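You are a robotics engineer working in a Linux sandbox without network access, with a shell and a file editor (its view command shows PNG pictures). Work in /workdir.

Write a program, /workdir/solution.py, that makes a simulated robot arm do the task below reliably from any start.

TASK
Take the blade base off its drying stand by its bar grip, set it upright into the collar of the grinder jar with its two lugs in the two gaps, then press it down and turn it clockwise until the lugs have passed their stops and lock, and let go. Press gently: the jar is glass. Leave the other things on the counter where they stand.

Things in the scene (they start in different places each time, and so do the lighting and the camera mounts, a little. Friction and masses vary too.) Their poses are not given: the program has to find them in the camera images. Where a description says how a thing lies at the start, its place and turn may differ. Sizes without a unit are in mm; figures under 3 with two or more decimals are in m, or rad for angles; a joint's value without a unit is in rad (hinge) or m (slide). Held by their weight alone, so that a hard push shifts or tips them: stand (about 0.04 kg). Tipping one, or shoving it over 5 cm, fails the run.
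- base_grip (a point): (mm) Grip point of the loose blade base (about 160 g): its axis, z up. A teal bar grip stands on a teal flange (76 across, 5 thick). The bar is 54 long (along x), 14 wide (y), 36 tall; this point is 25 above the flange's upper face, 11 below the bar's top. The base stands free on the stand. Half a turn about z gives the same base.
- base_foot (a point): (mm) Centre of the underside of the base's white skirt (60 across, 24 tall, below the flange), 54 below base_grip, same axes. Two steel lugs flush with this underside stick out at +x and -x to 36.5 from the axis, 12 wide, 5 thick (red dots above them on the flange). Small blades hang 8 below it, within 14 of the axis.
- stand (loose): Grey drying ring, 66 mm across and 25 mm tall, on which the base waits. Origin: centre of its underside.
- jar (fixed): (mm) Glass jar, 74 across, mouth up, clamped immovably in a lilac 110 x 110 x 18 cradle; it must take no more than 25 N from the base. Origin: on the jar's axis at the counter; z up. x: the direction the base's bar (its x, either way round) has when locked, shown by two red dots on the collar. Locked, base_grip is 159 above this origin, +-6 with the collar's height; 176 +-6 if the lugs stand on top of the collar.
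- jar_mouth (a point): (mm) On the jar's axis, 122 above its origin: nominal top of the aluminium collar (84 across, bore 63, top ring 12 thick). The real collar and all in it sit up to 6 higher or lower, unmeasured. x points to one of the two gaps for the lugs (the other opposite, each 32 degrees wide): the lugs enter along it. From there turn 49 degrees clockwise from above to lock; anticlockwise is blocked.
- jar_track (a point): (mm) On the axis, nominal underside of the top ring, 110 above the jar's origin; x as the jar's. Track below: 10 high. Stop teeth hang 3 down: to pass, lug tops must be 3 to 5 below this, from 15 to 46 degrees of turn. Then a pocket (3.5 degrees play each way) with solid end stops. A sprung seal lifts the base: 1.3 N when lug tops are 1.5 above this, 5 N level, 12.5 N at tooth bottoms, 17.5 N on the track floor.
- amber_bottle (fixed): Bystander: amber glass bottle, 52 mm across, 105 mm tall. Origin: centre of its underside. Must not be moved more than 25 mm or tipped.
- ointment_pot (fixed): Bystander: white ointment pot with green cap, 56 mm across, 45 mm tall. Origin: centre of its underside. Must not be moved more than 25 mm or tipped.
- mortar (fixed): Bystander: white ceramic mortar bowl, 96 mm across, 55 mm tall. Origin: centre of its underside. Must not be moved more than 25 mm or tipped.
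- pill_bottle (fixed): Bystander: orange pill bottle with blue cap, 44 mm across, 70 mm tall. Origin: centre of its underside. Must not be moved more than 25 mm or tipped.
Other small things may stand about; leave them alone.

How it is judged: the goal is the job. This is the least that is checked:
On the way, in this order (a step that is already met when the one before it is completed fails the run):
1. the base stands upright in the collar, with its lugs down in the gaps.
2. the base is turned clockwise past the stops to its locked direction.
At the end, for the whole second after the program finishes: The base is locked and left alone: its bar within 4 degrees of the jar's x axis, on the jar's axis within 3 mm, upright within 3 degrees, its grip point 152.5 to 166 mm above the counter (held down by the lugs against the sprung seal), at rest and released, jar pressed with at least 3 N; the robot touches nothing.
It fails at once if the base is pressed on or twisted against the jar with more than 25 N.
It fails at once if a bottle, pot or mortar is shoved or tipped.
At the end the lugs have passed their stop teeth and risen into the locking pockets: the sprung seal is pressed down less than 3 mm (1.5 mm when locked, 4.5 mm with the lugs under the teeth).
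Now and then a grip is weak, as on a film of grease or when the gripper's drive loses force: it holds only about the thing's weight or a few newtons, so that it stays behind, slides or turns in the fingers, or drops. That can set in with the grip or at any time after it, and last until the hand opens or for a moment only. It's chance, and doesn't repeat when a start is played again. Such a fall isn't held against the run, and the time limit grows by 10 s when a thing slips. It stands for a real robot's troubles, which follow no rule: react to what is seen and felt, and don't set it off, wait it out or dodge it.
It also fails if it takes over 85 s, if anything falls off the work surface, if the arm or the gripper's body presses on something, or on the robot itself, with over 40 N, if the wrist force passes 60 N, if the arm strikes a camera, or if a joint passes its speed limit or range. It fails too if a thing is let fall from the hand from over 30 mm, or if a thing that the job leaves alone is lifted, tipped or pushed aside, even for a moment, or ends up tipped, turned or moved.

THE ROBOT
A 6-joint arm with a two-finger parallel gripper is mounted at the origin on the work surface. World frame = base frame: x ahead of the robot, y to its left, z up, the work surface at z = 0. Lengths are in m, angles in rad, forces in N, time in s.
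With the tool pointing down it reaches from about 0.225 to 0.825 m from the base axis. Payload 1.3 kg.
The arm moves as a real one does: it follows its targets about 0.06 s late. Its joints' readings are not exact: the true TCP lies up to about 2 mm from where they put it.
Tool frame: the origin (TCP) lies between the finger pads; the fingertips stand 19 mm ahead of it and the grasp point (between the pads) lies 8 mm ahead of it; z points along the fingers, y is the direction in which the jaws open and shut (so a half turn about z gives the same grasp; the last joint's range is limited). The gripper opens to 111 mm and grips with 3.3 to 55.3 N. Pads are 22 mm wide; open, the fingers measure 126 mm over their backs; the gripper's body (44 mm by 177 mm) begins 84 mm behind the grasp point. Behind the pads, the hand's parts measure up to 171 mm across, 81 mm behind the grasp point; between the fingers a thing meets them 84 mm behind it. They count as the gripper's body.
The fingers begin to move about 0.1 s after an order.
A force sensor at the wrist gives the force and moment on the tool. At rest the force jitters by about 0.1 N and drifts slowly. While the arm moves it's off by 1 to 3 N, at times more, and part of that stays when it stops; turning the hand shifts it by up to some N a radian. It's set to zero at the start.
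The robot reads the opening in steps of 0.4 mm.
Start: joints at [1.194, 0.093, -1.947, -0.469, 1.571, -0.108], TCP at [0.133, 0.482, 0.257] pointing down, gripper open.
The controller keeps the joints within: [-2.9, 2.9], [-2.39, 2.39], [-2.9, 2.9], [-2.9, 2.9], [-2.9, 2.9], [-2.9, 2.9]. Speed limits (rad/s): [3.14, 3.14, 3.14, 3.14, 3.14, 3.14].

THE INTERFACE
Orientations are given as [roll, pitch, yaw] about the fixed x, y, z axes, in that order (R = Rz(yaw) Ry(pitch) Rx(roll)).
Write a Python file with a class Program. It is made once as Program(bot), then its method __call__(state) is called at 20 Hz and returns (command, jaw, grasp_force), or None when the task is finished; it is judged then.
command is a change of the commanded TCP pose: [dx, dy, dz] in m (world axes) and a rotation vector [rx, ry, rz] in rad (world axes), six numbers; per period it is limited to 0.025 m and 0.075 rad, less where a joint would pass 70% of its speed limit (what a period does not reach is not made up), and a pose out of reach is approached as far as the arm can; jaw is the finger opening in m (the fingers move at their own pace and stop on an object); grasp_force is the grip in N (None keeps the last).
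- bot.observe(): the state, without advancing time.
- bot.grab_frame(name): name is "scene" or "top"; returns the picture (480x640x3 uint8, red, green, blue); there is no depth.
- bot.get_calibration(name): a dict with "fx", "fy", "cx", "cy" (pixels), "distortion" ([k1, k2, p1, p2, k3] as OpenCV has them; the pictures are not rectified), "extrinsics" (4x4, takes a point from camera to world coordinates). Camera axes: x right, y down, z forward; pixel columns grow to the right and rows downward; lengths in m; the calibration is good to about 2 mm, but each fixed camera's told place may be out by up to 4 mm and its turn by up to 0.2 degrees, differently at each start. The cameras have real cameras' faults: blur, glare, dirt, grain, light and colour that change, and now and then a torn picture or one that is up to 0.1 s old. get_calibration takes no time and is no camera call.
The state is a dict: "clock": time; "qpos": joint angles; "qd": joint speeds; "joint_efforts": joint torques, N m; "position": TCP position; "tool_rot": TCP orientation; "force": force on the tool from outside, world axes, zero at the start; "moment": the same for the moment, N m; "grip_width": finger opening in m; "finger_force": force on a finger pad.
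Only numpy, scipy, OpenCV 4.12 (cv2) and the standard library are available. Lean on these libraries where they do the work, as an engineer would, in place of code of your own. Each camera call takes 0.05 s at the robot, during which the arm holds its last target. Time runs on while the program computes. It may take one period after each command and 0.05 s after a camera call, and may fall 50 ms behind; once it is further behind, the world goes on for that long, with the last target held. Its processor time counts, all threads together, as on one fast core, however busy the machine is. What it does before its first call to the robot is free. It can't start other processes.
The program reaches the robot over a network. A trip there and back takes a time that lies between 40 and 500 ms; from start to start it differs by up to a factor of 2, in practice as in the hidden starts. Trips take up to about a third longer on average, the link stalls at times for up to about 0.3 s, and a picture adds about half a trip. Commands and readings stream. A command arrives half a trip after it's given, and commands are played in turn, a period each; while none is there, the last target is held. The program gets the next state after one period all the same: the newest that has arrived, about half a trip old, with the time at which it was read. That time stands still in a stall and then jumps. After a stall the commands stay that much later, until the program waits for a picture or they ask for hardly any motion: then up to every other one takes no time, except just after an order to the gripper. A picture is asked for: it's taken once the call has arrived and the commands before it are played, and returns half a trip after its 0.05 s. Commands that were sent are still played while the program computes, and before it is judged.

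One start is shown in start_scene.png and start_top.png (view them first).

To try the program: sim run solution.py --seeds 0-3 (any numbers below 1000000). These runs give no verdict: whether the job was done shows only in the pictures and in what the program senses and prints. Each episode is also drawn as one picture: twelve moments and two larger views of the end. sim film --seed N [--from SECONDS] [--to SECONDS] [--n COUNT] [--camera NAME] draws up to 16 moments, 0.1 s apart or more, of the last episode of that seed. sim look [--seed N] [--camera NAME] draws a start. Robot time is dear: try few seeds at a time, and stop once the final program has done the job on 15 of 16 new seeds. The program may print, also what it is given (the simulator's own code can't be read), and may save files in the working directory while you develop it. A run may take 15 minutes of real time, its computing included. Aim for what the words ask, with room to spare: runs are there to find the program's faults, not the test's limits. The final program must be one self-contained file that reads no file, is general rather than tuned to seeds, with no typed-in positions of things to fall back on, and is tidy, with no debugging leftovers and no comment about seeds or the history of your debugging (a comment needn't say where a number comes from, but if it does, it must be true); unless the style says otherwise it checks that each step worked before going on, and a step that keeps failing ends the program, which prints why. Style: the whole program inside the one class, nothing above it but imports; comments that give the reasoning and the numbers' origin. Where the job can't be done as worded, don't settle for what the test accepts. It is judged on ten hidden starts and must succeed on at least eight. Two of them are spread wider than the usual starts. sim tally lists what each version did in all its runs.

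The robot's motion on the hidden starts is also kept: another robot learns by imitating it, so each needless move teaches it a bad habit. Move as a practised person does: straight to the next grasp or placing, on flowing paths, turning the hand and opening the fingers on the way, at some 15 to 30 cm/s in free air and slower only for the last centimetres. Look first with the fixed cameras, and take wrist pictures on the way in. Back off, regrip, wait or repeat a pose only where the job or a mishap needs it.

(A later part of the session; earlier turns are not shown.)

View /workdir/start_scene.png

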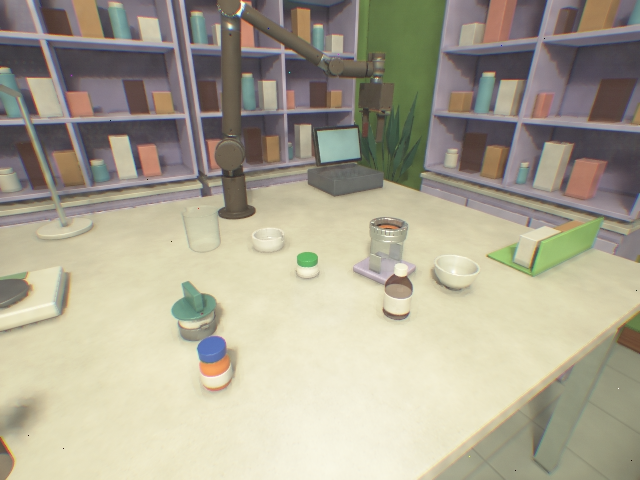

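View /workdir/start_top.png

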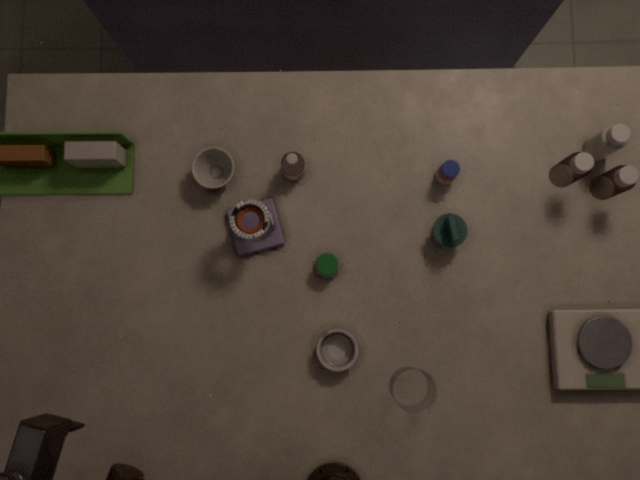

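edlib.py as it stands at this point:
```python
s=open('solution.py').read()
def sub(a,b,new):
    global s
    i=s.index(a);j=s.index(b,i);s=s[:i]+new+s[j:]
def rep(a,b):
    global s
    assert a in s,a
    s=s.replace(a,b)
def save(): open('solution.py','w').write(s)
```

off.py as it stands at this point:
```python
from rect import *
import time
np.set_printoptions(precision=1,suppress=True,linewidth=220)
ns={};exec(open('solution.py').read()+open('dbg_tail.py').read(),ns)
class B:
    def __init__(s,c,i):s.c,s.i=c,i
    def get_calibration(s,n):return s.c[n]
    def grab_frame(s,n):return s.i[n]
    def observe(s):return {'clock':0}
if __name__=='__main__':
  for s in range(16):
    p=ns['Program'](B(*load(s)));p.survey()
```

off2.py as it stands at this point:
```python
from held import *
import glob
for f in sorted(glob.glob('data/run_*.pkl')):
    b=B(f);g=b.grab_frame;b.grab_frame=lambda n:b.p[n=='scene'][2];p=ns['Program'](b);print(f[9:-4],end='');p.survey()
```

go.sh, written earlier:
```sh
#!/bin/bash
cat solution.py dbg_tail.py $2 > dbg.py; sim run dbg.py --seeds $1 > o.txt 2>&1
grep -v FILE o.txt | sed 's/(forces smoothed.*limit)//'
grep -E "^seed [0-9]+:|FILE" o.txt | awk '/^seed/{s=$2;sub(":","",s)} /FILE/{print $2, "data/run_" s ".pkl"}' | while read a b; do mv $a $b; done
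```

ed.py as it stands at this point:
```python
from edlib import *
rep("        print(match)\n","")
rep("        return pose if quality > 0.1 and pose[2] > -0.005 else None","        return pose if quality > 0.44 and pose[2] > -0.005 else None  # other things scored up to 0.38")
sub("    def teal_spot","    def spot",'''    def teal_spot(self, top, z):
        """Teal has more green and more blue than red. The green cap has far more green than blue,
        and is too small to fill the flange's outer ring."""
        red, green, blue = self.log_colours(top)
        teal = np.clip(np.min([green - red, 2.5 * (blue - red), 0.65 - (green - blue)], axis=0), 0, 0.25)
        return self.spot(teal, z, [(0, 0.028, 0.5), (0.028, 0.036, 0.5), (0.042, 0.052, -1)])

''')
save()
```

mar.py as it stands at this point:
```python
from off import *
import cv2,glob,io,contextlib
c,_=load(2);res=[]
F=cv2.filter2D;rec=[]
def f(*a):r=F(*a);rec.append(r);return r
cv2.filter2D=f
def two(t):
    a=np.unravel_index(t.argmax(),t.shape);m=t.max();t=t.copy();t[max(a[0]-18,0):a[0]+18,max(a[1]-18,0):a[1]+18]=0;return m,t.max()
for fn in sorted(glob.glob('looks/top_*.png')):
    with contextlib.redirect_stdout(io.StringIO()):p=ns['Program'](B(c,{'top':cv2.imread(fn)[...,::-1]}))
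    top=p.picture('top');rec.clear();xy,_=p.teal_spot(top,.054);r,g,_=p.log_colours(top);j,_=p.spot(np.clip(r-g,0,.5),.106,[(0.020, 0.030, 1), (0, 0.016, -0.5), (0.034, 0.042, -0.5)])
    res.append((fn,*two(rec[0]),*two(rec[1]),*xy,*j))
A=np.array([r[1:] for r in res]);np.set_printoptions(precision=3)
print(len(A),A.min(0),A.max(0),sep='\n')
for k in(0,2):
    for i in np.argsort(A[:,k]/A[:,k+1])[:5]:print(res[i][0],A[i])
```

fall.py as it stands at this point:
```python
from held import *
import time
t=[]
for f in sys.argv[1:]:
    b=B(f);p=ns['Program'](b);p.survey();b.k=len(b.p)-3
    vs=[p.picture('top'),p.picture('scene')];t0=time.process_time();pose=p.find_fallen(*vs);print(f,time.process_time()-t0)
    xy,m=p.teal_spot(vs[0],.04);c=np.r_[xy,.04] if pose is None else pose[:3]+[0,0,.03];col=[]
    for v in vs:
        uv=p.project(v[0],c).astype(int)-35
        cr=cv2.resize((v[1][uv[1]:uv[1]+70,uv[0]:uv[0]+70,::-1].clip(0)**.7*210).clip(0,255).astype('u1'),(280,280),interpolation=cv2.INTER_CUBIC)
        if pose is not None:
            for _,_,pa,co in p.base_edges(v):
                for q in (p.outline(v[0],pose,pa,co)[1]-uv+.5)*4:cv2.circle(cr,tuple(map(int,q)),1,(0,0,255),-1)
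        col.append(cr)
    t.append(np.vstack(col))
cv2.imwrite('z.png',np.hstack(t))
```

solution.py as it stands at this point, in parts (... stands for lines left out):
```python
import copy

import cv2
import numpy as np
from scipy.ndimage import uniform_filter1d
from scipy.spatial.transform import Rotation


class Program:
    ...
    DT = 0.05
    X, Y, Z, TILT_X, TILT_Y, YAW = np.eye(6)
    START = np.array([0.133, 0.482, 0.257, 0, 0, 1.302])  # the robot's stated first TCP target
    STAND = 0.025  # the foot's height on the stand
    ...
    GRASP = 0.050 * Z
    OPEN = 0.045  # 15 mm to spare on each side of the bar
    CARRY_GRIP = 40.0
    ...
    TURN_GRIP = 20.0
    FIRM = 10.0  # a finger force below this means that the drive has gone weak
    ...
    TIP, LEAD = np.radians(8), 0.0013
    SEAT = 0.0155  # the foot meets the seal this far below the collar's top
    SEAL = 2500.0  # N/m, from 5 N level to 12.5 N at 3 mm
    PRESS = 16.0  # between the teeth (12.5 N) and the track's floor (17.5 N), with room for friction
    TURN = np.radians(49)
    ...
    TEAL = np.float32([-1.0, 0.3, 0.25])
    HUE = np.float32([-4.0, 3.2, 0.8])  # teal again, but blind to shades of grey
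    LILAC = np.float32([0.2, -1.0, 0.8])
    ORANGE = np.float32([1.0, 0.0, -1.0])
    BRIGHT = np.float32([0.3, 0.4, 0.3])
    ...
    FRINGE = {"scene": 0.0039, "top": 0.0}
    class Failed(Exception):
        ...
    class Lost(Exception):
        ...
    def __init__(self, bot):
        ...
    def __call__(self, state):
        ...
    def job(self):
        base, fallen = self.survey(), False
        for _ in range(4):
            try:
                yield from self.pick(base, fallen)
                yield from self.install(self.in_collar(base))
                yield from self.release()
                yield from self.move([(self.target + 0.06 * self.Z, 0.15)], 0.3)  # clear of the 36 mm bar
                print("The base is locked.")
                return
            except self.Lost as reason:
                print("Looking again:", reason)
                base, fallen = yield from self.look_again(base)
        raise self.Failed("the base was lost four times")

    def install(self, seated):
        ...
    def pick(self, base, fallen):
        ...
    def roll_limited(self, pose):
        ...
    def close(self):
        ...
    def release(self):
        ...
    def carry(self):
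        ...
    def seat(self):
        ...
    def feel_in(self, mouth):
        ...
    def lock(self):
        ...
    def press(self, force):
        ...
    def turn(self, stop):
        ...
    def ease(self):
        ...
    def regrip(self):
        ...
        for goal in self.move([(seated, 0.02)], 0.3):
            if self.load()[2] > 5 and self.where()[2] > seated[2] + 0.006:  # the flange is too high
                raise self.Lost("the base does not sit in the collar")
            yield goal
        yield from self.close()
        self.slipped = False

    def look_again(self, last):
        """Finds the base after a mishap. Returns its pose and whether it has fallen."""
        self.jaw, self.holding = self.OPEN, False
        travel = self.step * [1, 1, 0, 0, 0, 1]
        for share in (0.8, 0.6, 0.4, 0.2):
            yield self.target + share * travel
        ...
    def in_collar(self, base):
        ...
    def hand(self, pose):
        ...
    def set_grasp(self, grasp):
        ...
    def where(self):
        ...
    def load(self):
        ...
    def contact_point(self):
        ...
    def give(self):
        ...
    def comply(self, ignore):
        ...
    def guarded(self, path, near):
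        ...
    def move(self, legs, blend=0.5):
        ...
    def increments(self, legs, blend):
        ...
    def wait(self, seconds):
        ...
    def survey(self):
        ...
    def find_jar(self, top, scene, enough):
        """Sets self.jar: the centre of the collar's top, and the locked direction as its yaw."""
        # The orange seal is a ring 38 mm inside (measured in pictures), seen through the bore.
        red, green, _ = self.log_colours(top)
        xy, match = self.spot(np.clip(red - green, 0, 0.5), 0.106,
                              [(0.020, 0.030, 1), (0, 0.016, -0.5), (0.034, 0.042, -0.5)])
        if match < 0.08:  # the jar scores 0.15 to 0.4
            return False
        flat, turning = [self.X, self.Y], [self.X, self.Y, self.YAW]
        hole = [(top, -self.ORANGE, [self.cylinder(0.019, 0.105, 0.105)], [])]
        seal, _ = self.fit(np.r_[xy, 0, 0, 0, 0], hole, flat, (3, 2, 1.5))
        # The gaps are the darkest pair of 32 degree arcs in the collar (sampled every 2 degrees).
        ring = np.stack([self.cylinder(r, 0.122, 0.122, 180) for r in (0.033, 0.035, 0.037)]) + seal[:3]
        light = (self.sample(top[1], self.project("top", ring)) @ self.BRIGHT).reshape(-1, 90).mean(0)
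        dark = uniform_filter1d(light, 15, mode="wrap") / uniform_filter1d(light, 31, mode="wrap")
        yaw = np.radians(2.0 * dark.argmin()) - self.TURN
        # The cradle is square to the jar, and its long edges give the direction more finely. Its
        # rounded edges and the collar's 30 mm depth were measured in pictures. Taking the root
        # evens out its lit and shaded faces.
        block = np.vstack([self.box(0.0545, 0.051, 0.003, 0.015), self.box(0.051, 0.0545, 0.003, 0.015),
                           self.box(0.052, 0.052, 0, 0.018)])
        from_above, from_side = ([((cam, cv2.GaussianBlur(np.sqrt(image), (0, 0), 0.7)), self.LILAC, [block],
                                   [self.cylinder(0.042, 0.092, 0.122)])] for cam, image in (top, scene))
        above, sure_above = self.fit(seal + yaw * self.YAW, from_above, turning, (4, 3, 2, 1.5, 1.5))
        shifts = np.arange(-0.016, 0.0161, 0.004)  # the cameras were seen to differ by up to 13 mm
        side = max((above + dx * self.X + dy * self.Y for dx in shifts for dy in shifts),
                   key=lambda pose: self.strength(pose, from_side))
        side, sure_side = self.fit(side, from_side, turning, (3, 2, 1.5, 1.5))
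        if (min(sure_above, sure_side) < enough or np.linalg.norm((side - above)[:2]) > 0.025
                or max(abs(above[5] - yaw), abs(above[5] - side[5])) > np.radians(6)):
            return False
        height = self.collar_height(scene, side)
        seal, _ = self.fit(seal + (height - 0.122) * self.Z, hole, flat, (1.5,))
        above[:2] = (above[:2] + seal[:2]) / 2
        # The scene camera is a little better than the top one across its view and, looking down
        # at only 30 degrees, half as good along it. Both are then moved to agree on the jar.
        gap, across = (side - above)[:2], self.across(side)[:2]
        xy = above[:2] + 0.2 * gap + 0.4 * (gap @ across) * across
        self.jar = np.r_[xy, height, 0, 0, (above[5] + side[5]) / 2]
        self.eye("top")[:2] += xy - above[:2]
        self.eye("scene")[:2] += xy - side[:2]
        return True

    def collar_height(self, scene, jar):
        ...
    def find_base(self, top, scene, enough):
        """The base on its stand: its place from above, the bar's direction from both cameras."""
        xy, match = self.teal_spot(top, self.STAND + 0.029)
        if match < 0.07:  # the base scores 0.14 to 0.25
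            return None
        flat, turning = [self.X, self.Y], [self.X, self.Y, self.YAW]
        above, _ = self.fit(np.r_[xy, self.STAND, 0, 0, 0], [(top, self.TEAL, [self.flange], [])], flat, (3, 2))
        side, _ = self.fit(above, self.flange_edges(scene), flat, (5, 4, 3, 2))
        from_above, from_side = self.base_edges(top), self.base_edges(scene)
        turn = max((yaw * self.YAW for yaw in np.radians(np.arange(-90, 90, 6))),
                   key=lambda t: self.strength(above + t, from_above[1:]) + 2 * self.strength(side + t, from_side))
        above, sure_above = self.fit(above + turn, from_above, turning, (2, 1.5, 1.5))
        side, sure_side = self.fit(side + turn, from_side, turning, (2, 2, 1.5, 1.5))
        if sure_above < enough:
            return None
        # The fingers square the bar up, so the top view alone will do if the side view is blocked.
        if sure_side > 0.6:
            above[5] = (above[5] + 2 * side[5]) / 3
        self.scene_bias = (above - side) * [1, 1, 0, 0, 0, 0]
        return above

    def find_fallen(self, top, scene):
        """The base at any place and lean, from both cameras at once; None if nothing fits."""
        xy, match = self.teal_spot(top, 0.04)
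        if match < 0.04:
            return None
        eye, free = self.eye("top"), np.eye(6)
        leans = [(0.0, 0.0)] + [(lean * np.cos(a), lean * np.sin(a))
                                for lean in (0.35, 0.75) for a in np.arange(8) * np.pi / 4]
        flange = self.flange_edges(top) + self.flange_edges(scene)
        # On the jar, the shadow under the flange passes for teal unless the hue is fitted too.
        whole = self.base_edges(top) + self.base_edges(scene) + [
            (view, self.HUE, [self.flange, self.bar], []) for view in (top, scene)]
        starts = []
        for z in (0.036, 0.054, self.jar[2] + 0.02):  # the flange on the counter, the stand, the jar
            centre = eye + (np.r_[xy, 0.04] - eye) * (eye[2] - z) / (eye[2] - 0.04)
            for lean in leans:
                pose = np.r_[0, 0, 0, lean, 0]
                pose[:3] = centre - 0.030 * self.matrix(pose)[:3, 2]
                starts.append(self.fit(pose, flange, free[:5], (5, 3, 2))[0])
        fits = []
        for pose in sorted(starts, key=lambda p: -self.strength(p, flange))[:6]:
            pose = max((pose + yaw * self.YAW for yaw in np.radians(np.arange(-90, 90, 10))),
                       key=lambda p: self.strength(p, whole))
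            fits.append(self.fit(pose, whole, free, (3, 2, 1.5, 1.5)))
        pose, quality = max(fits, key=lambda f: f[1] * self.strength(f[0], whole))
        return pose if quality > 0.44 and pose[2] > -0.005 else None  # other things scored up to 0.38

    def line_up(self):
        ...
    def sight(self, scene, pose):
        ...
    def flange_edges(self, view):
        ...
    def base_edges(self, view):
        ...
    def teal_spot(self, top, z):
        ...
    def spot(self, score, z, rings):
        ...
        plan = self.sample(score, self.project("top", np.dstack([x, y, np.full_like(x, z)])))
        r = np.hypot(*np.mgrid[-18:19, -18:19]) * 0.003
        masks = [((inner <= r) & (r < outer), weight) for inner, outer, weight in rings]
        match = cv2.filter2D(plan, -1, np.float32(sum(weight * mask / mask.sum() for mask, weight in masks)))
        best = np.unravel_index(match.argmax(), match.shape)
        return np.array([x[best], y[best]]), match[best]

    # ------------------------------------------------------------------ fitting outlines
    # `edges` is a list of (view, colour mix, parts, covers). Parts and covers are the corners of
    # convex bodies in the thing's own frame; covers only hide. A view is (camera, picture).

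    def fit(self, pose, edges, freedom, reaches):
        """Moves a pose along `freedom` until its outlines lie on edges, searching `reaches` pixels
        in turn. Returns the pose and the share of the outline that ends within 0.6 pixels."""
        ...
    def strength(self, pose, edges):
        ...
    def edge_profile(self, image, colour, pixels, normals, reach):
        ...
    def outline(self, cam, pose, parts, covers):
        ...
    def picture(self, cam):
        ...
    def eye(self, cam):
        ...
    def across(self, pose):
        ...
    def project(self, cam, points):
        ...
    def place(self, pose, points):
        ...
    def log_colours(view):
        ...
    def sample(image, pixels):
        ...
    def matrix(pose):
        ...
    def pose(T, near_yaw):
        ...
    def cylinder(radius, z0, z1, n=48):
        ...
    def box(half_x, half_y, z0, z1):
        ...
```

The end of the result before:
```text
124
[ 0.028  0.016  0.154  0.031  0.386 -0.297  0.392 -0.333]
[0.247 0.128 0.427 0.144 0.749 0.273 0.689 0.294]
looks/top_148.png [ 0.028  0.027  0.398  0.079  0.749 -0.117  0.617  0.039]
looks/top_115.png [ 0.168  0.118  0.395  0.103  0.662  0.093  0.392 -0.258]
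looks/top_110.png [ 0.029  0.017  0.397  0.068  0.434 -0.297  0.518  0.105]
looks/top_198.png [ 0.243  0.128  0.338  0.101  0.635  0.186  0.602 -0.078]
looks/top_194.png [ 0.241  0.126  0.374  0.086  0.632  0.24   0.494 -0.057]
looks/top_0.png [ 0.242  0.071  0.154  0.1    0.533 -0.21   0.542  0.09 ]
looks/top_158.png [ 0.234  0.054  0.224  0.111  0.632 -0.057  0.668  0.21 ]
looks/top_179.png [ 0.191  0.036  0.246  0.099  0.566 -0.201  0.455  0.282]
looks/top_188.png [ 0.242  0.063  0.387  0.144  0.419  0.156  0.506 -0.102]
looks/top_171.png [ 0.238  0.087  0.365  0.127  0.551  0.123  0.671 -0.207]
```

```bash
cd /workdir; cat >> mar.py <<'E'
o=np.argsort(A[:,0])[:8]
for i in o:print(res[i][0],A[i])
ims=[cv2.imread(res[i][0]) for i in o[:4]]+[cv2.imread(f'looks/top_{k}.png') for k in(115,198)]
cv2.imwrite('z.png',np.vstack([np.hstack(ims[:3]),np.hstack(ims[3:])]))
E
python3 mar.py | tail -8
```

View /workdir/z.png

```text
looks/top_148.png [ 0.028  0.027  0.398  0.079  0.749 -0.117  0.617  0.039]
looks/top_110.png [ 0.029  0.017  0.397  0.068  0.434 -0.297  0.518  0.105]
looks/top_166.png [ 0.071  0.029  0.402  0.075  0.632  0.033  0.614 -0.228]
looks/top_23.png [ 0.082  0.016  0.402  0.084  0.62  -0.048  0.593  0.237]
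looks/top_140.png [ 0.098  0.022  0.235  0.063  0.479 -0.033  0.632  0.216]
looks/top_151.png [ 0.105  0.018  0.343  0.095  0.608 -0.252  0.608  0.075]
looks/top_167.png [ 0.135  0.032  0.361  0.068  0.611 -0.114  0.44   0.201]
looks/top_5.png [ 0.146  0.059  0.395  0.119  0.434  0.273  0.575 -0.198]
```

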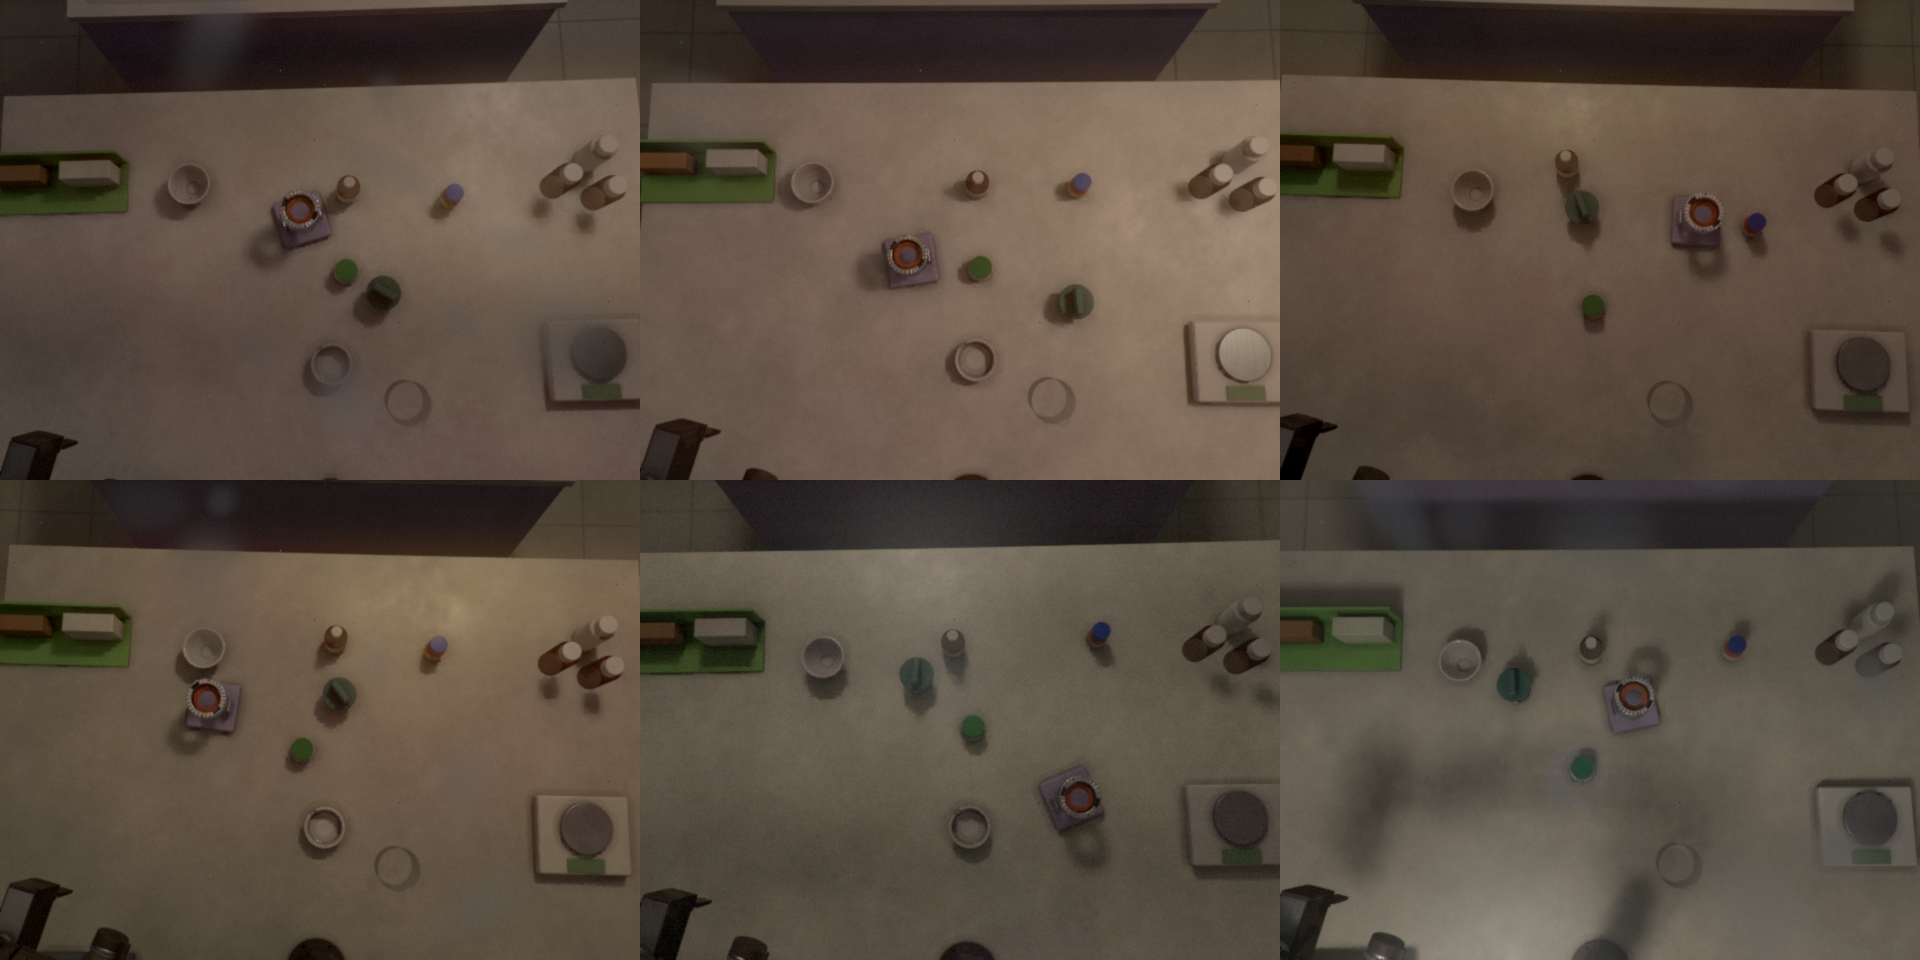

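```bash
cd /workdir; cat > ed.py <<'E'
from edlib import *
sub("    def teal_spot","    # ------------------------------------------------------------------ fitting",'''    def greenish_spots(self, top, z):
        """The three likeliest places for the flange. Warm light takes the blue out of teal, so
        colour alone cannot tell it from the pot's green cap; the outline decides later."""
        red, green, _ = self.log_colours(top)
        rings = [(0, 0.028, 0.4), (0.028, 0.036, 0.6), (0.042, 0.052, -1)]
        return [xy for xy, match in self.spots(np.clip(green - red, 0, 0.2), z, rings)[:3] if match > 0.03]

    def spots(self, score, z, rings):
        """Places within reach, at height z, where a top-view score matches (inner, outer, weight)
        rings, each with its match, best first."""
        x, y = np.meshgrid(np.arange(0.2, 0.8, 0.003), np.arange(-0.48, 0.48, 0.003))
        plan = self.sample(score, self.project("top", np.dstack([x, y, np.full_like(x, z)])))
        r = np.hypot(*np.mgrid[-18:19, -18:19]) * 0.003
        masks = [((inner <= r) & (r < outer), weight) for inner, outer, weight in rings]
        match = cv2.filter2D(plan, -1, np.float32(sum(weight * mask / mask.sum() for mask, weight in masks)))
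        peaks = match == cv2.dilate(match, np.ones((25, 25)))
        return sorted(zip(np.c_[x[peaks], y[peaks]], match[peaks]), key=lambda spot: -spot[1])

''')
rep('''self.spot(np.clip(red - green, 0, 0.5), 0.106,
                              [(0.020, 0.030, 1), (0, 0.016, -0.5), (0.034, 0.042, -0.5)])''','''self.spots(np.clip(red - green, 0, 0.5), 0.106,
                               [(0.020, 0.030, 1), (0, 0.016, -0.5), (0.034, 0.042, -0.5)])[0]''')
sub("        xy, match = self.teal_spot(top, self.STAND","        side, _ = self.fit(above, self.flange_edges",'''        flat, turning = [self.X, self.Y], [self.X, self.Y, self.YAW]
        rim = self.flange_edges(top)
        fits = [self.fit(np.r_[xy, self.STAND, 0, 0, 0], rim, flat, (3, 2, 1.5))
                for xy in self.greenish_spots(top, self.STAND + 0.029)]
        if not fits:
            return None
        above, _ = max(fits, key=lambda f: f[1] * self.strength(f[0], rim))
''')
rep('''        xy, match = self.teal_spot(top, 0.04)
        if match < 0.04:
            return None
''','')
rep('''        for z in (0.036, 0.054, self.jar[2] + 0.02):  # the flange on the counter, the stand, the jar
            centre = eye + (np.r_[xy, 0.04] - eye) * (eye[2] - z) / (eye[2] - 0.04)
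            for lean in leans:
                pose = np.r_[0, 0, 0, lean, 0]
                pose[:3] = centre - 0.030 * self.matrix(pose)[:3, 2]
                starts.append(self.fit(pose, flange, free[:5], (5, 3, 2))[0])
        fits = []
        for pose in sorted(starts, key=lambda p: -self.strength(p, flange))[:6]:
''','''        heights = (0.032, 0.054, self.jar[2] + 0.02)  # of the flange on the counter, the stand, the jar
        for xy, z, lean in itertools.product(self.greenish_spots(top, 0.04)[:2], heights, leans):
            pose = np.r_[0, 0, 0, lean, 0]
            centre = eye + (np.r_[xy, 0.04] - eye) * (eye[2] - z) / (eye[2] - 0.04)
            pose[:3] = centre - 0.030 * self.matrix(pose)[:3, 2]
            starts.append(self.fit(pose, flange, free[:5], (5, 3, 2)))
        fits = []
        for pose, _ in sorted(starts, key=lambda f: -f[1] * self.strength(f[0], flange))[:8]:
''')
rep("        pose, quality = max(fits, key=lambda f: f[1] * self.strength(f[0], whole))\n","        pose, quality = max(fits, key=lambda f: f[1] * self.strength(f[0], whole), default=(None, 0.0))\n")
rep("import copy\n","import copy\nimport itertools\n")
save()
E
python3 ed.py
cat > mar.py <<'E'
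from off import *
import cv2,glob,io,contextlib
c,_=load(2);res=[]
for fn in sorted(glob.glob('looks/top_*.png')):
    with contextlib.redirect_stdout(io.StringIO()):p=ns['Program'](B(c,{'top':cv2.imread(fn)[...,::-1]}))
    top=p.picture('top');rim=p.flange_edges(top);F=[p.fit(np.r_[xy,.025,0,0,0],rim,[p.X,p.Y],(3,2,1.5)) for xy in p.greenish_spots(top,.054)]
    S=[f[1]*p.strength(f[0],rim) for f in F];k=int(np.argmax(S));e=p.base_edges(top);a=F[k][0]
    t=max((y*p.YAW for y in np.radians(np.arange(-90,90,6))),key=lambda t:p.strength(a+t,e[1:]));a,q=p.fit(a+t,e,[p.X,p.Y,p.YAW],(2,1.5,1.5))
    # jar, top view only
    rec=[];f=p.fit
    def g(*x):r=f(*x);rec.append((x[0],r));return r
    p.fit=g;p.find_jar(top,('scene',top[1]),2)
    res.append((fn,k,S[k],(sorted(S)[-2:-1]+[0])[0],q,np.degrees(a[5]),rec[1][1][1],np.degrees(rec[1][1][0][5]-rec[1][0][5]),np.degrees(rec[1][1][0][5]+np.pi/2)%180-90,np.linalg.norm(rec[1][1][0][:2]-rec[0][1][0][:2])*1e3))
A=np.array([r[1:] for r in res]);np.set_printoptions(precision=2)
print('k S S2 q yaw qjar dyaw jaryaw d',A.min(0),A.max(0),sep='\n')
for key in(A[:,1]-A[:,2],A[:,3],A[:,5],-abs(A[:,6]),-abs(A[:,4])):
    for i in np.argsort(key)[:4]:print(res[i][0],A[i])
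    print()
E
python3 mar.py; sed -i 's/xy,m=p.teal_spot(vs\[0\],.04)/xy=p.greenish_spots(vs[0],.04)[0]/' fall.py;  python3 fall.py data/drop_2*.pkl data/keep_32.pkl | grep -v "FILE\| jar"
```

```text
k S S2 q yaw qjar dyaw jaryaw d
[  0.     0.04   0.02   0.29 -33.38   0.72  -2.46 -10.46   0.19]
[ 2.    0.32  0.08  0.94 66.67  0.99  1.62 29.52  6.26]
looks/top_148.png [ 2.    0.04  0.03  0.29 53.61  0.88  1.17 18.17  3.22]
looks/top_123.png [ 0.    0.18  0.05  0.66  0.02  0.95 -0.17 -3.17  2.11]
looks/top_122.png [ 0.    0.17  0.03  0.72 17.25  0.96 -0.1  -1.1   2.61]
looks/top_153.png [  0.     0.23   0.08   0.8  -21.94   0.97  -0.2   22.8    2.29]

looks/top_148.png [ 2.    0.04  0.03  0.29 53.61  0.88  1.17 18.17  3.22]
looks/top_106.png [ 0.    0.21  0.03  0.55 22.8   0.9  -1.73  9.27  4.98]
looks/top_13.png [ 0.    0.2   0.05  0.61 42.95  0.95 -0.64  0.36  4.28]
looks/top_118.png [ 0.    0.22  0.03  0.61 32.54  0.98 -1.24 -0.24  3.71]

looks/top_184.png [ 0.    0.26  0.03  0.8  21.99  0.72 -0.34 18.66  1.93]
looks/top_115.png [ 0.    0.2   0.05  0.73 -3.14  0.75  0.36 23.36  3.54]
looks/top_6.png [ 0.    0.3   0.04  0.84 51.5   0.76  0.37  3.37  3.02]
looks/top_116.png [ 0.    0.26  0.02  0.76  8.72  0.76  0.32 29.32  3.84]

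looks/top_141.png [ 0.    0.26  0.04  0.79 41.23  0.97 -2.46 -3.46  4.19]
looks/top_183.png [ 0.    0.27  0.05  0.88 20.36  0.84 -2.17 -7.17  1.21]
looks/top_2.png [ 0.    0.31  0.05  0.82 13.02  0.83 -1.76 -8.76  0.52]
looks/top_106.png [ 0.    0.21  0.03  0.55 22.8   0.9  -1.73  9.27  4.98]

looks/top_129.png [ 0.    0.24  0.04  0.85 66.67  0.95 -0.35 26.65  4.42]
looks/top_165.png [ 0.    0.22  0.05  0.66 66.13  0.92 -1.19 25.81  1.82]
looks/top_154.png [ 0.    0.25  0.04  0.87 64.23  0.94 -0.48 -3.48  2.59]
looks/top_140.png [ 0.    0.24  0.04  0.92 62.58  0.96 -0.38 -1.38  3.3 ]

  fallen None [0.36, 0.37, 0.37, 0.35, 0.36, 0.37]
data/drop_20.pkl 0.8909585959999997
  fallen None [0.3, 0.37, 0.38, 0.33, 0.37, 0.39]
data/drop_21.pkl 0.9075091690000003
  fallen [574.1 188.1 126.0 24.6 42.2 -76.0] [0.56, 0.56, 0.55, 0.55, 0.55, 0.33]
data/drop_22.pkl 0.9189436770000001
  fallen [509.7 154.2 -0.9 0.6 -0.1 -67.6] [0.79, 0.8, 0.8, 0.8, 0.8, 0.8]
data/drop_23.pkl 0.897133331
  fallen [478.9 -115.2 -0.2 -0.7 -0.3 30.3] [0.77, 0.78, 0.78, 0.77, 0.77, 0.78]
data/drop_24.pkl 0.906453398
  fallen [442.3 -158.3 27.9 -71.7 14.8 34.7] [0.59, 0.26, 0.3, 0.25, 0.31, 0.32]
data/drop_25.pkl 0.8771697140000008
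  fallen [480.8 131.7 107.4 -0.5 1.1 49.7] [0.46, 0.45, 0.53, 0.45, 0.43, 0.46]
data/keep_32.pkl 0.8703417690000013
```

```bash
cd /workdir; cat > one.py <<'E'
from off import *
import cv2
c,_=load(2);t=[]
for s in(148,110,106):
    p=ns['Program'](B(c,{'top':cv2.imread(f'looks/top_{s}.png')[...,::-1]}));top=p.picture('top');r,g,b=p.log_colours(top)
    sp=p.spots(np.clip(g-r,0,.2),.054,[(0, 0.028, 0.4), (0.028, 0.036, 0.6), (0.042, 0.052, -1)])[:5];print([(p.project('top',np.r_[x,.054]).round(),round(float(m),3)) for x,m in sp])
    t.append(np.hstack([(top[1][...,::-1]*180).clip(0,255),np.dstack([((g-r)*500+100).clip(0,255)]*3)])[130:370].astype('u1'))
cv2.imwrite('z.png',np.vstack(t))
E
python3 one.py
```

View /workdir/z.png

```text
FILE data/r53389291.pkl
[(array([111., 199.]), 0.096), (array([350., 265.]), 0.079), (array([390., 280.]), 0.057), (array([112., 163.]), 0.02), (array([453., 314.]), 0.015)]
FILE data/r877379461.pkl
[(array([117., 188.]), 0.105), (array([345., 263.]), 0.077), (array([435., 301.]), 0.067), (array([106., 131.]), 0.033), (array([437., 172.]), 0.01)]
FILE data/r535586000.pkl
[(array([360., 181.]), 0.192), (array([116., 189.]), 0.111), (array([304., 250.]), 0.092), (array([458., 183.]), 0.05), (array([105., 147.]), 0.045)]
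```

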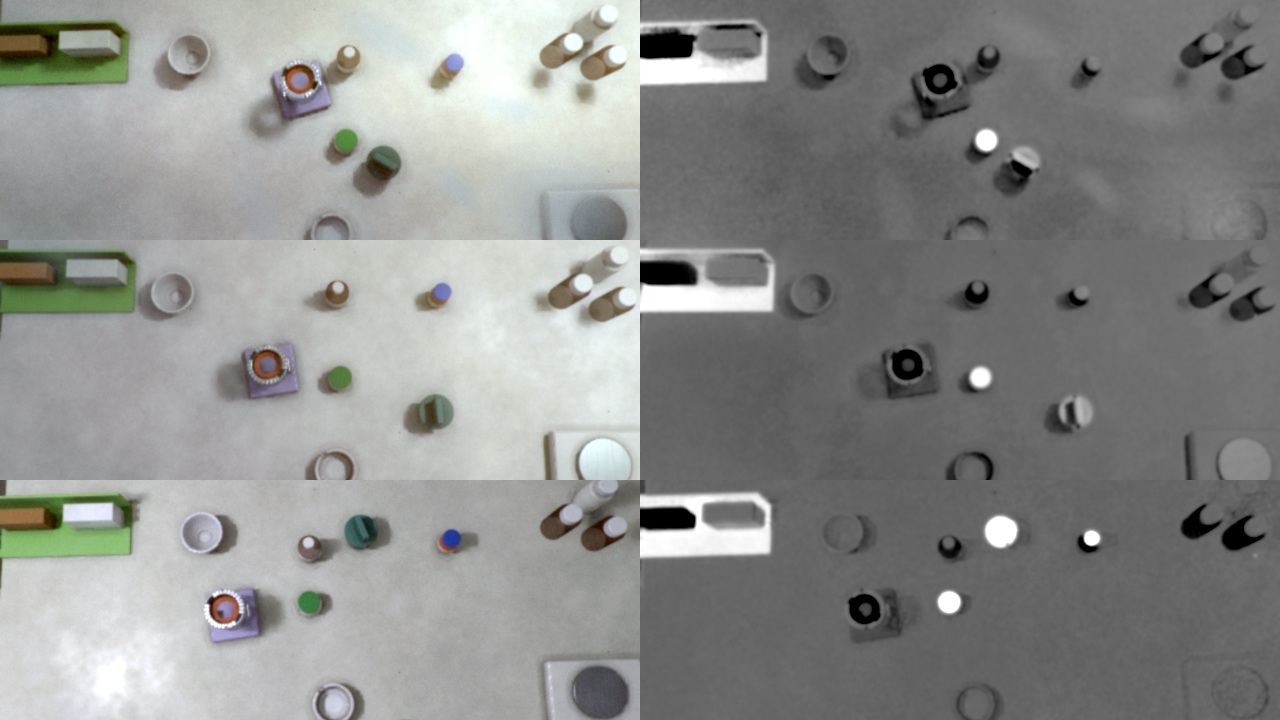

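```bash
cd /workdir; cat > ed.py <<'E'
from edlib import *
sub("    def greenish_spots","    def spots",'''    def flange_spots(self, top, z, count):
        """The likeliest places for the flange: dark, greenish discs of its size. Warm light washes
        teal out, so colour alone cannot tell it from the pot's green cap; the outline decides later."""
        red, green, _ = self.log_colours(top)
        score = np.clip(top[1] @ self.TEAL, -0.45, -0.1) + np.clip(green - red, 0, 0.2)
        rings = [(0, 0.029, 0.3), (0.029, 0.036, 0.7), (0.040, 0.047, -1)]
        return [xy for xy, _ in self.spots(score, z, rings)[:count]]

''')
rep("self.greenish_spots(top, self.STAND + 0.029)]\n        if not fits:\n            return None\n","self.flange_spots(top, self.STAND + 0.029, 5)]\n")
rep("self.greenish_spots(top, 0.04)[:2]","self.flange_spots(top, 0.04, 3)")
rep(", default=(None, 0.0))",")")
save()
E
python3 ed.py; sed -i 's/p.greenish_spots(top,.054)/p.flange_spots(top,.054,5)/' mar.py; sed -i 's/p.greenish_spots(vs\[0\],.04)/p.flange_spots(vs[0],.04,1)/' fall.py; python3 mar.py | head -13;  python3 fall.py data/drop_2*.pkl data/keep_32.pkl | grep -v "FILE\| jar"; python3 off2.py | grep -v FILE | tail -8
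```

```text
k S S2 q yaw qjar dyaw jaryaw d
[  0.     0.17   0.03   0.55 -50.17   0.72  -2.46 -10.46   0.19]
[ 4.    0.32  0.26  0.94 76.87  0.99  1.62 29.52  6.26]
looks/top_110.png [ 4.    0.19  0.19  0.71 28.44  0.81  0.64  9.64  2.58]
looks/top_112.png [  4.     0.21   0.21   0.67  76.87   0.91   0.54 -10.46   1.66]
looks/top_23.png [ 3.    0.22  0.21  0.75 65.91  0.98  0.14 -6.86  3.45]
looks/top_156.png [ 4.    0.23  0.22  0.68 12.48  0.85 -1.39 -6.39  2.97]

looks/top_106.png [ 0.    0.21  0.06  0.55 22.8   0.9  -1.73  9.27  4.98]
looks/top_13.png [ 0.    0.2   0.06  0.61 42.95  0.95 -0.64  0.36  4.28]
looks/top_118.png [ 0.    0.22  0.05  0.62 32.42  0.98 -1.24 -0.24  3.71]
looks/top_197.png [ 0.    0.2   0.06  0.64 16.73  0.88 -0.16 12.84  4.38]

  fallen None [0.39, 0.35, 0.37, 0.36, 0.39, 0.38]
data/drop_20.pkl 1.209354048
  fallen None [0.41, 0.39, 0.44, 0.36, 0.34, 0.34]
data/drop_21.pkl 1.1809108289999997
  fallen [574.2 188.2 126.0 24.7 42.1 -76.5] [0.55, 0.55, 0.57, 0.56, 0.57, 0.31]
data/drop_22.pkl 1.1483376840000004
  fallen [509.7 154.2 -0.9 0.6 -0.1 -67.6] [0.79, 0.8, 0.8, 0.8, 0.8, 0.8]
data/drop_23.pkl 1.109744074
  fallen [478.9 -115.2 -0.2 -0.7 -0.3 30.3] [0.77, 0.78, 0.78, 0.77, 0.77, 0.78]
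data/drop_24.pkl 1.128153889
  fallen [442.2 -158.1 28.0 -71.4 15.1 33.8] [0.27, 0.35, 0.34, 0.34, 0.28, 0.27]
data/drop_25.pkl 1.1052867309999996
  fallen [480.8 131.7 107.4 -0.5 1.1 49.7] [0.46, 0.45, 0.53, 0.45, 0.43, 0.46]
data/keep_32.pkl 1.1058843009999997
34  jar [512.7 -180.1 126.0 0.0 0.0 15.0] base [507.4 151.4 25.0 0.0 0.0 27.2] q [0.91, 0.9] [0.89, 0.98] n 2 bias [-0.6 -1.5]
35  jar [466.9 52.7 128.0 0.0 0.0 26.7] base [527.7 -275.6 25.0 0.0 0.0 3.5] q [0.94, 0.9] [0.83, 0.86] n 2 bias [ 0.5 -0.5]
4  jar [471.6 -55.6 122.8 0.0 0.0 -8.1] base [595.7 256.1 25.0 0.0 0.0 27.3] q [0.96, 0.9] [0.85, 0.96] n 2 bias [ 0.4 -3.8]
5  jar [556.4 -191.7 122.0 0.0 0.0 0.3] base [433.8 276.8 25.0 0.0 0.0 -3.5] q [0.97, 0.65] [0.79, 1.0] n 2 bias [0.6 0. ]
6  jar [511.8 147.5 117.0 0.0 0.0 3.7] base [524.5 -158.0 25.0 0.0 0.0 51.4] q [0.83, 0.84] [0.86, 0.94] n 2 bias [-1.6  1.6]
7  jar [459.1 228.9 118.8 0.0 0.0 -2.4] base [499.9 -179.3 25.0 0.0 0.0 -24.3] q [0.88, 0.88] [0.77, 0.97] n 2 bias [0.8 2.8]
8  jar [407.1 154.1 118.0 0.0 0.0 20.2] base [491.2 -249.6 25.0 0.0 0.0 -15.4] q [0.95, 0.83] [0.81, 0.9] n 2 bias [ 0.9 -4.6]
9  jar [553.6 203.1 116.8 0.0 0.0 19.4] base [443.9 -147.5 25.0 0.0 0.0 -9.5] q [0.84, 0.88] [0.8, 0.99] n 2 bias [-3.8  2.1]
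```

```bash
cd /workdir; cat > ed.py <<'E'
from edlib import *
sub("        score = np.clip(top[1] @","    def spots",'''        greenish = np.clip(green - red, 0, 0.2)
        score = np.clip(top[1] @ self.TEAL, -0.45, -0.1) + greenish
        spots = self.spots(score, z, [(0, 0.029, 0.3), (0.029, 0.036, 0.7), (0.040, 0.047, -1)])
        places = np.array([np.r_[xy, z] for xy, _ in spots[:12]])
        inside = self.sample(cv2.blur(greenish, (21, 21)), self.project("top", places)[None])[0]
        return places[inside > 0.04][:count, :2]

''')
rep("self.flange_spots(top, self.STAND + 0.029, 5)]\n","self.flange_spots(top, self.STAND + 0.029, 5)]\n        if not fits:\n            return None\n")
rep("f[1] * self.strength(f[0], whole))","f[1] * self.strength(f[0], whole), default=(None, 0.0))")
rep("quality > 0.44 and pose[2] > -0.005 else None  # other things scored up to 0.38","quality > 0.46 and pose[2] > -0.005 else None  # false fits scored up to 0.44")
save()
E
python3 ed.py; python3 mar.py | head -13; python3 fall.py data/drop_2*.pkl data/keep_32.pkl | grep fallen; sed -i 's/inside > 0.04/inside > 0.08/' solution.py;  python3 mar.py | head -3; sed -i 's/inside > 0.08/inside > 0.04/' solution.py
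```

```text
k S S2 q yaw qjar dyaw jaryaw d
[  0.     0.17   0.03   0.55 -33.38   0.72  -2.46 -10.46   0.19]
[ 0.    0.32  0.22  0.94 66.67  0.99  1.62 29.52  6.26]
looks/top_143.png [ 0.    0.24  0.22  0.72 41.3   0.8  -0.54 16.46  3.96]
looks/top_19.png [ 0.    0.24  0.22  0.87 15.74  0.96  0.99 -8.01  2.34]
looks/top_122.png [ 0.    0.17  0.05  0.72 17.25  0.96 -0.1  -1.1   2.61]
looks/top_123.png [ 0.    0.18  0.05  0.66  0.02  0.95 -0.17 -3.17  2.11]

looks/top_106.png [ 0.    0.21  0.06  0.55 22.8   0.9  -1.73  9.27  4.98]
looks/top_13.png [ 0.    0.2   0.06  0.61 42.95  0.95 -0.64  0.36  4.28]
looks/top_118.png [ 0.    0.22  0.05  0.62 32.42  0.98 -1.24 -0.24  3.71]
looks/top_197.png [ 0.    0.2   0.04  0.64 16.73  0.88 -0.16 12.84  4.38]

  fallen None [0.39, 0.35, 0.37, 0.36, 0.39, 0.38]
  fallen None [0.41, 0.39, 0.44, 0.36, 0.34, 0.34]
  fallen [574.2 188.2 126.0 24.7 42.1 -76.5] [0.55, 0.55, 0.57, 0.56, 0.57, 0.31]
  fallen [509.7 154.2 -0.9 0.6 -0.1 -67.6] [0.79, 0.8, 0.8, 0.8, 0.8, 0.8]
  fallen [478.9 -115.2 -0.2 -0.7 -0.3 30.3] [0.77, 0.78, 0.78, 0.77, 0.77, 0.78]
  fallen [442.2 -158.1 28.0 -71.4 15.1 33.8] [0.27, 0.35, 0.34, 0.34, 0.28, 0.27]
  fallen [480.8 131.7 107.4 -0.5 1.1 49.7] [0.46, 0.45, 0.53, 0.45, 0.43, 0.46]
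k S S2 q yaw qjar dyaw jaryaw d
[  0.     0.05   0.02   0.34 -33.38   0.72  -2.46 -10.46   0.19]
[ 0.    0.32  0.08  0.94 66.67  0.99  1.62 29.52  6.26]
```

```bash
cd /workdir; cat > ed.py <<'E'
from edlib import *
sub("        rim = self.flange_edges(top)\n","        side, _ = self.fit(above, self.flange_edges",'''        fits = (self.fit(np.r_[xy, self.STAND, 0, 0, 0], self.flange_edges(top), flat, (3, 2, 1.5))
                for xy in self.flange_spots(top, self.STAND + 0.029))
        above = next((pose for pose, quality in fits if quality > enough), None)
        if above is None:
            return None
''')
rep("def flange_spots(self, top, z, count)","def flange_spots(self, top, z)")
rep("[:count, :2]","[:3, :2]")
rep("self.flange_spots(top, 0.04, 3)","self.flange_spots(top, 0.04)")
save()
E
python3 ed.py
cat > t_fault.py <<'E'

def _tamper(s, r, st):
    c, jaw, g = r
    d = s.__dict__; n = d.setdefault('cnt', {}); n[s.tag] = k = n.get(s.tag, 0) + 1
    if jaw > 0: d['weak'] = False
    if MODE == 'behind' and s.tag == 'carry' and 1 <= k < 12 and not n.get('look_again'): jaw = 0.0155
    if MODE == 'slide' and s.tag == 'carry' and k == 20: jaw = 0.0146
    if MODE == 'drop' and s.tag == 'carry' and 24 <= k < 29: jaw = 0.0155
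    if MODE == 'droplow' and s.tag == 'seat' and 24 <= k < 40: jaw = 0.0155
    if MODE == 'weakturn' and s.tag == 'turn' and k == 8: d['weak'] = True
    if MODE == 'weakcarry' and s.tag == 'carry' and k == 8: d['weak'] = True
    if MODE == 'pry' and s.tag == 'turn' and 8 <= k < 25: jaw = 0.024
    if d.get('weak'): g = 3.3
    return c, jaw, g
Program.tamper = _tamper
_lu = Program.line_up
def _line(s):
    _lu(s)
    if MODE.startswith('off') and not s.__dict__.get('did'):
        s.did = 1; a, b = map(float, MODE.split('_')[1:]); s.jar[:2] += 1e-3 * (a * s.low[:2] + b * np.array([-s.low[1], s.low[0]]))
Program.line_up = _line
E
cat > fault.sh <<'E'
#!/bin/bash
(cat t_fault.py; echo "MODE='$1'") > /tmp/f.py; echo "== $1"; ./go.sh $2 /tmp/f.py | grep -v "printed\|drawn\| jar \|run$"
E
chmod +x fault.sh; ./fault.sh behind 32; ./fault.sh slide 33; ./fault.sh drop 24; ./fault.sh droplow 34; ./fault.sh weakturn 35; ./fault.sh weakcarry 31
```

```text
== behind
seed 32: ran (21.77 s, 0.17 s of it while the program computed)
  peaks : {'wrist_N': 12.33, 'joint_speed': 0.23}
    Looking again: the base slipped out of the fingers
      sight [1.8 2.5 0.1 0.0 0.0 0.0] 0.65 grasp [-1.5 0.0 50.0 0.0 0.0 0.0] err [-0.3 -1.5] 
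    The base is locked.
      pick@0.0 | carry@4.9 W11-15 f0 | look_again@5.8 | release@6.0 | look_again@6.3 | pick@6.5 | carry@8.7 | seat@11.1 z2 xy1 m0.03 d0.4 | feel_in@13.0 z5 xy4 m0.07 d-5.7 | seat@13.7 z2 xy3 m0.05 d-13.7 | press@14.7 z14 xy1 m0.03 d-19.9 | turn@16.4 z15 xy1 m0.09 d-20.2 | ease@18.1 z15 xy1 m0.07 d-17.1 | release@19.3 | go@19.6
== slide
seed 33: ran (21.92 s, 0.17 s of it while the program computed)
  peaks : {'wrist_N': 12.64, 'joint_speed': 0.41}
      sight [-1.1 1.1 -11.0 0.0 0.0 0.0] 0.61 grasp [-1.5 0.0 58.1 0.0 0.0 0.0] err [0.8 1. ] slipped
    The base is locked.
      pick@0.0 | carry@4.9 W14-14 f0 | seat@7.3 z1 xy1 m0.02 d2.5 | feel_in@9.1 z13 xy8 m0.27 d-5.6 | seat@12.1 z7 xy3 m0.08 d-13.5 | release@12.9 | regrip@13.4 z2 xy1 m0.03 d-15.9 | press@14.7 z14 xy2 m0.02 d-20.8 | turn@16.1 z16 xy1 m0.09 d-21.3 | ease@17.9 z16 xy1 m0.08 d-18.1 | release@19.3 | go@19.7
== drop
seed 24: ran (16.32 s, 3.09 s of it while the program computed)
  peaks : {'wrist_N': 3.95, 'joint_speed': 0.41}
    Looking again: the base slipped out of the fingers
      fallen None [0.38, 0.33, 0.4, 0.35, 0.33, 0.34]
      fallen None [0.41, 0.4, 0.36, 0.33, 0.39, 0.41]
      fallen None [0.38, 0.34, 0.34, 0.35, 0.35, 0.35]
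    Stopped: the base is not to be seen with its bar up
      pick@0.0 | carry@4.2 W14-15 f0 | look_again@5.9 | release@6.1 | look_again@6.4 | go@14.9
== droplow
seed 34: ran (36.76 s, 1.19 s of it while the program computed)
  peaks : {'wrist_N': 13.51, 'joint_speed': 0.37}
    Looking again: the base slipped out of the fingers
      sight [-0.2 -1.1 0.2 0.0 0.0 0.0] 0.65 grasp [-2.0 0.0 50.0 0.0 0.0 0.0] err [1.2 2.7] 
      sight [-1.6 2.2 -14.5 0.0 0.0 0.0] 0.70 grasp [-2.0 0.0 61.7 0.0 0.0 0.0] err [0.1 0.5] slipped
    Looking again: the base slipped out of the fingers
      fallen [513.2 -178.3 109.7 -0.0 0.4 62.6] [0.63, 0.63, 0.6, 0.64, 0.63, 0.37]
    The base is locked.
      pick@0.0 | carry@4.2 W14-14 f14 | look_again@5.2 | release@5.4 | look_again@5.9 | pick@6.1 | carry@8.5 | seat@11.1 z1 xy1 m0.02 d1.2 W14-15 f0 | feel_in@13.1 z11 xy8 m0.09 d0.1 | carry@19.1 | seat@20.1 z3 xy1 m0.03 d13.0 W14-15 f0 | look_again@21.4 | release@21.6 | look_again@21.9 | pick@24.6 | press@29.3 z14 xy1 m0.05 d-20.7 | turn@30.9 z16 xy1 m0.06 d-21.5 | ease@32.7 z16 xy1 m0.05 d-18.3 | release@34.1 | go@34.5
== weakturn
seed 35: ran (18.46 s, 0.17 s of it while the program computed)
  peaks : {'wrist_N': 12.29, 'joint_speed': 0.4}
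      sight [-0.5 -0.4 -1.3 0.0 0.0 0.0] 0.74 grasp [-0.5 0.0 50.0 0.0 0.0 0.0] err [0.4 0.9] 
    The base is locked.
      pick@0.0 | carry@5.1 W14-14 f29 | seat@7.7 z1 xy1 m0.03 d-3.4 | feel_in@9.9 z0 xy1 m0.04 d-5.3 | seat@10.1 z4 xy1 m0.03 d-15.0 | press@10.9 z14 xy5 m0.03 d-19.9 | turn@12.5 z15 xy5 m0.16 d-23.7 W14-14 f3 | ease@14.2 z14 xy4 m0.12 d-20.6 | release@16.0 | go@16.3
== weakcarry
seed 31: ran (19.09 s, 0.17 s of it while the program computed)
  peaks : {'wrist_N': 12.59, 'joint_speed': 0.24}
      sight [-0.3 -0.4 -1.3 0.0 0.0 0.0] 0.65 grasp [0.5 0.0 50.0 0.0 0.0 0.0] err [-0.2  0. ] 
    The base is locked.
      pick@0.0 | carry@4.3 W14-14 f3 | seat@7.2 z1 xy1 m0.02 d-1.2 W14-14 f3 | feel_in@9.3 z-0 xy1 m0.01 d-5.6 | seat@9.7 z5 xy7 m0.03 d-15.4 W14-14 f3 | release@10.5 | regrip@11.1 z2 xy1 m0.03 d-14.5 | press@12.2 z14 xy1 m0.03 d-19.9 | turn@13.6 z16 xy2 m0.12 d-20.4 | ease@15.4 z15 xy2 m0.11 d-17.3 | release@16.6 | go@17.0
```

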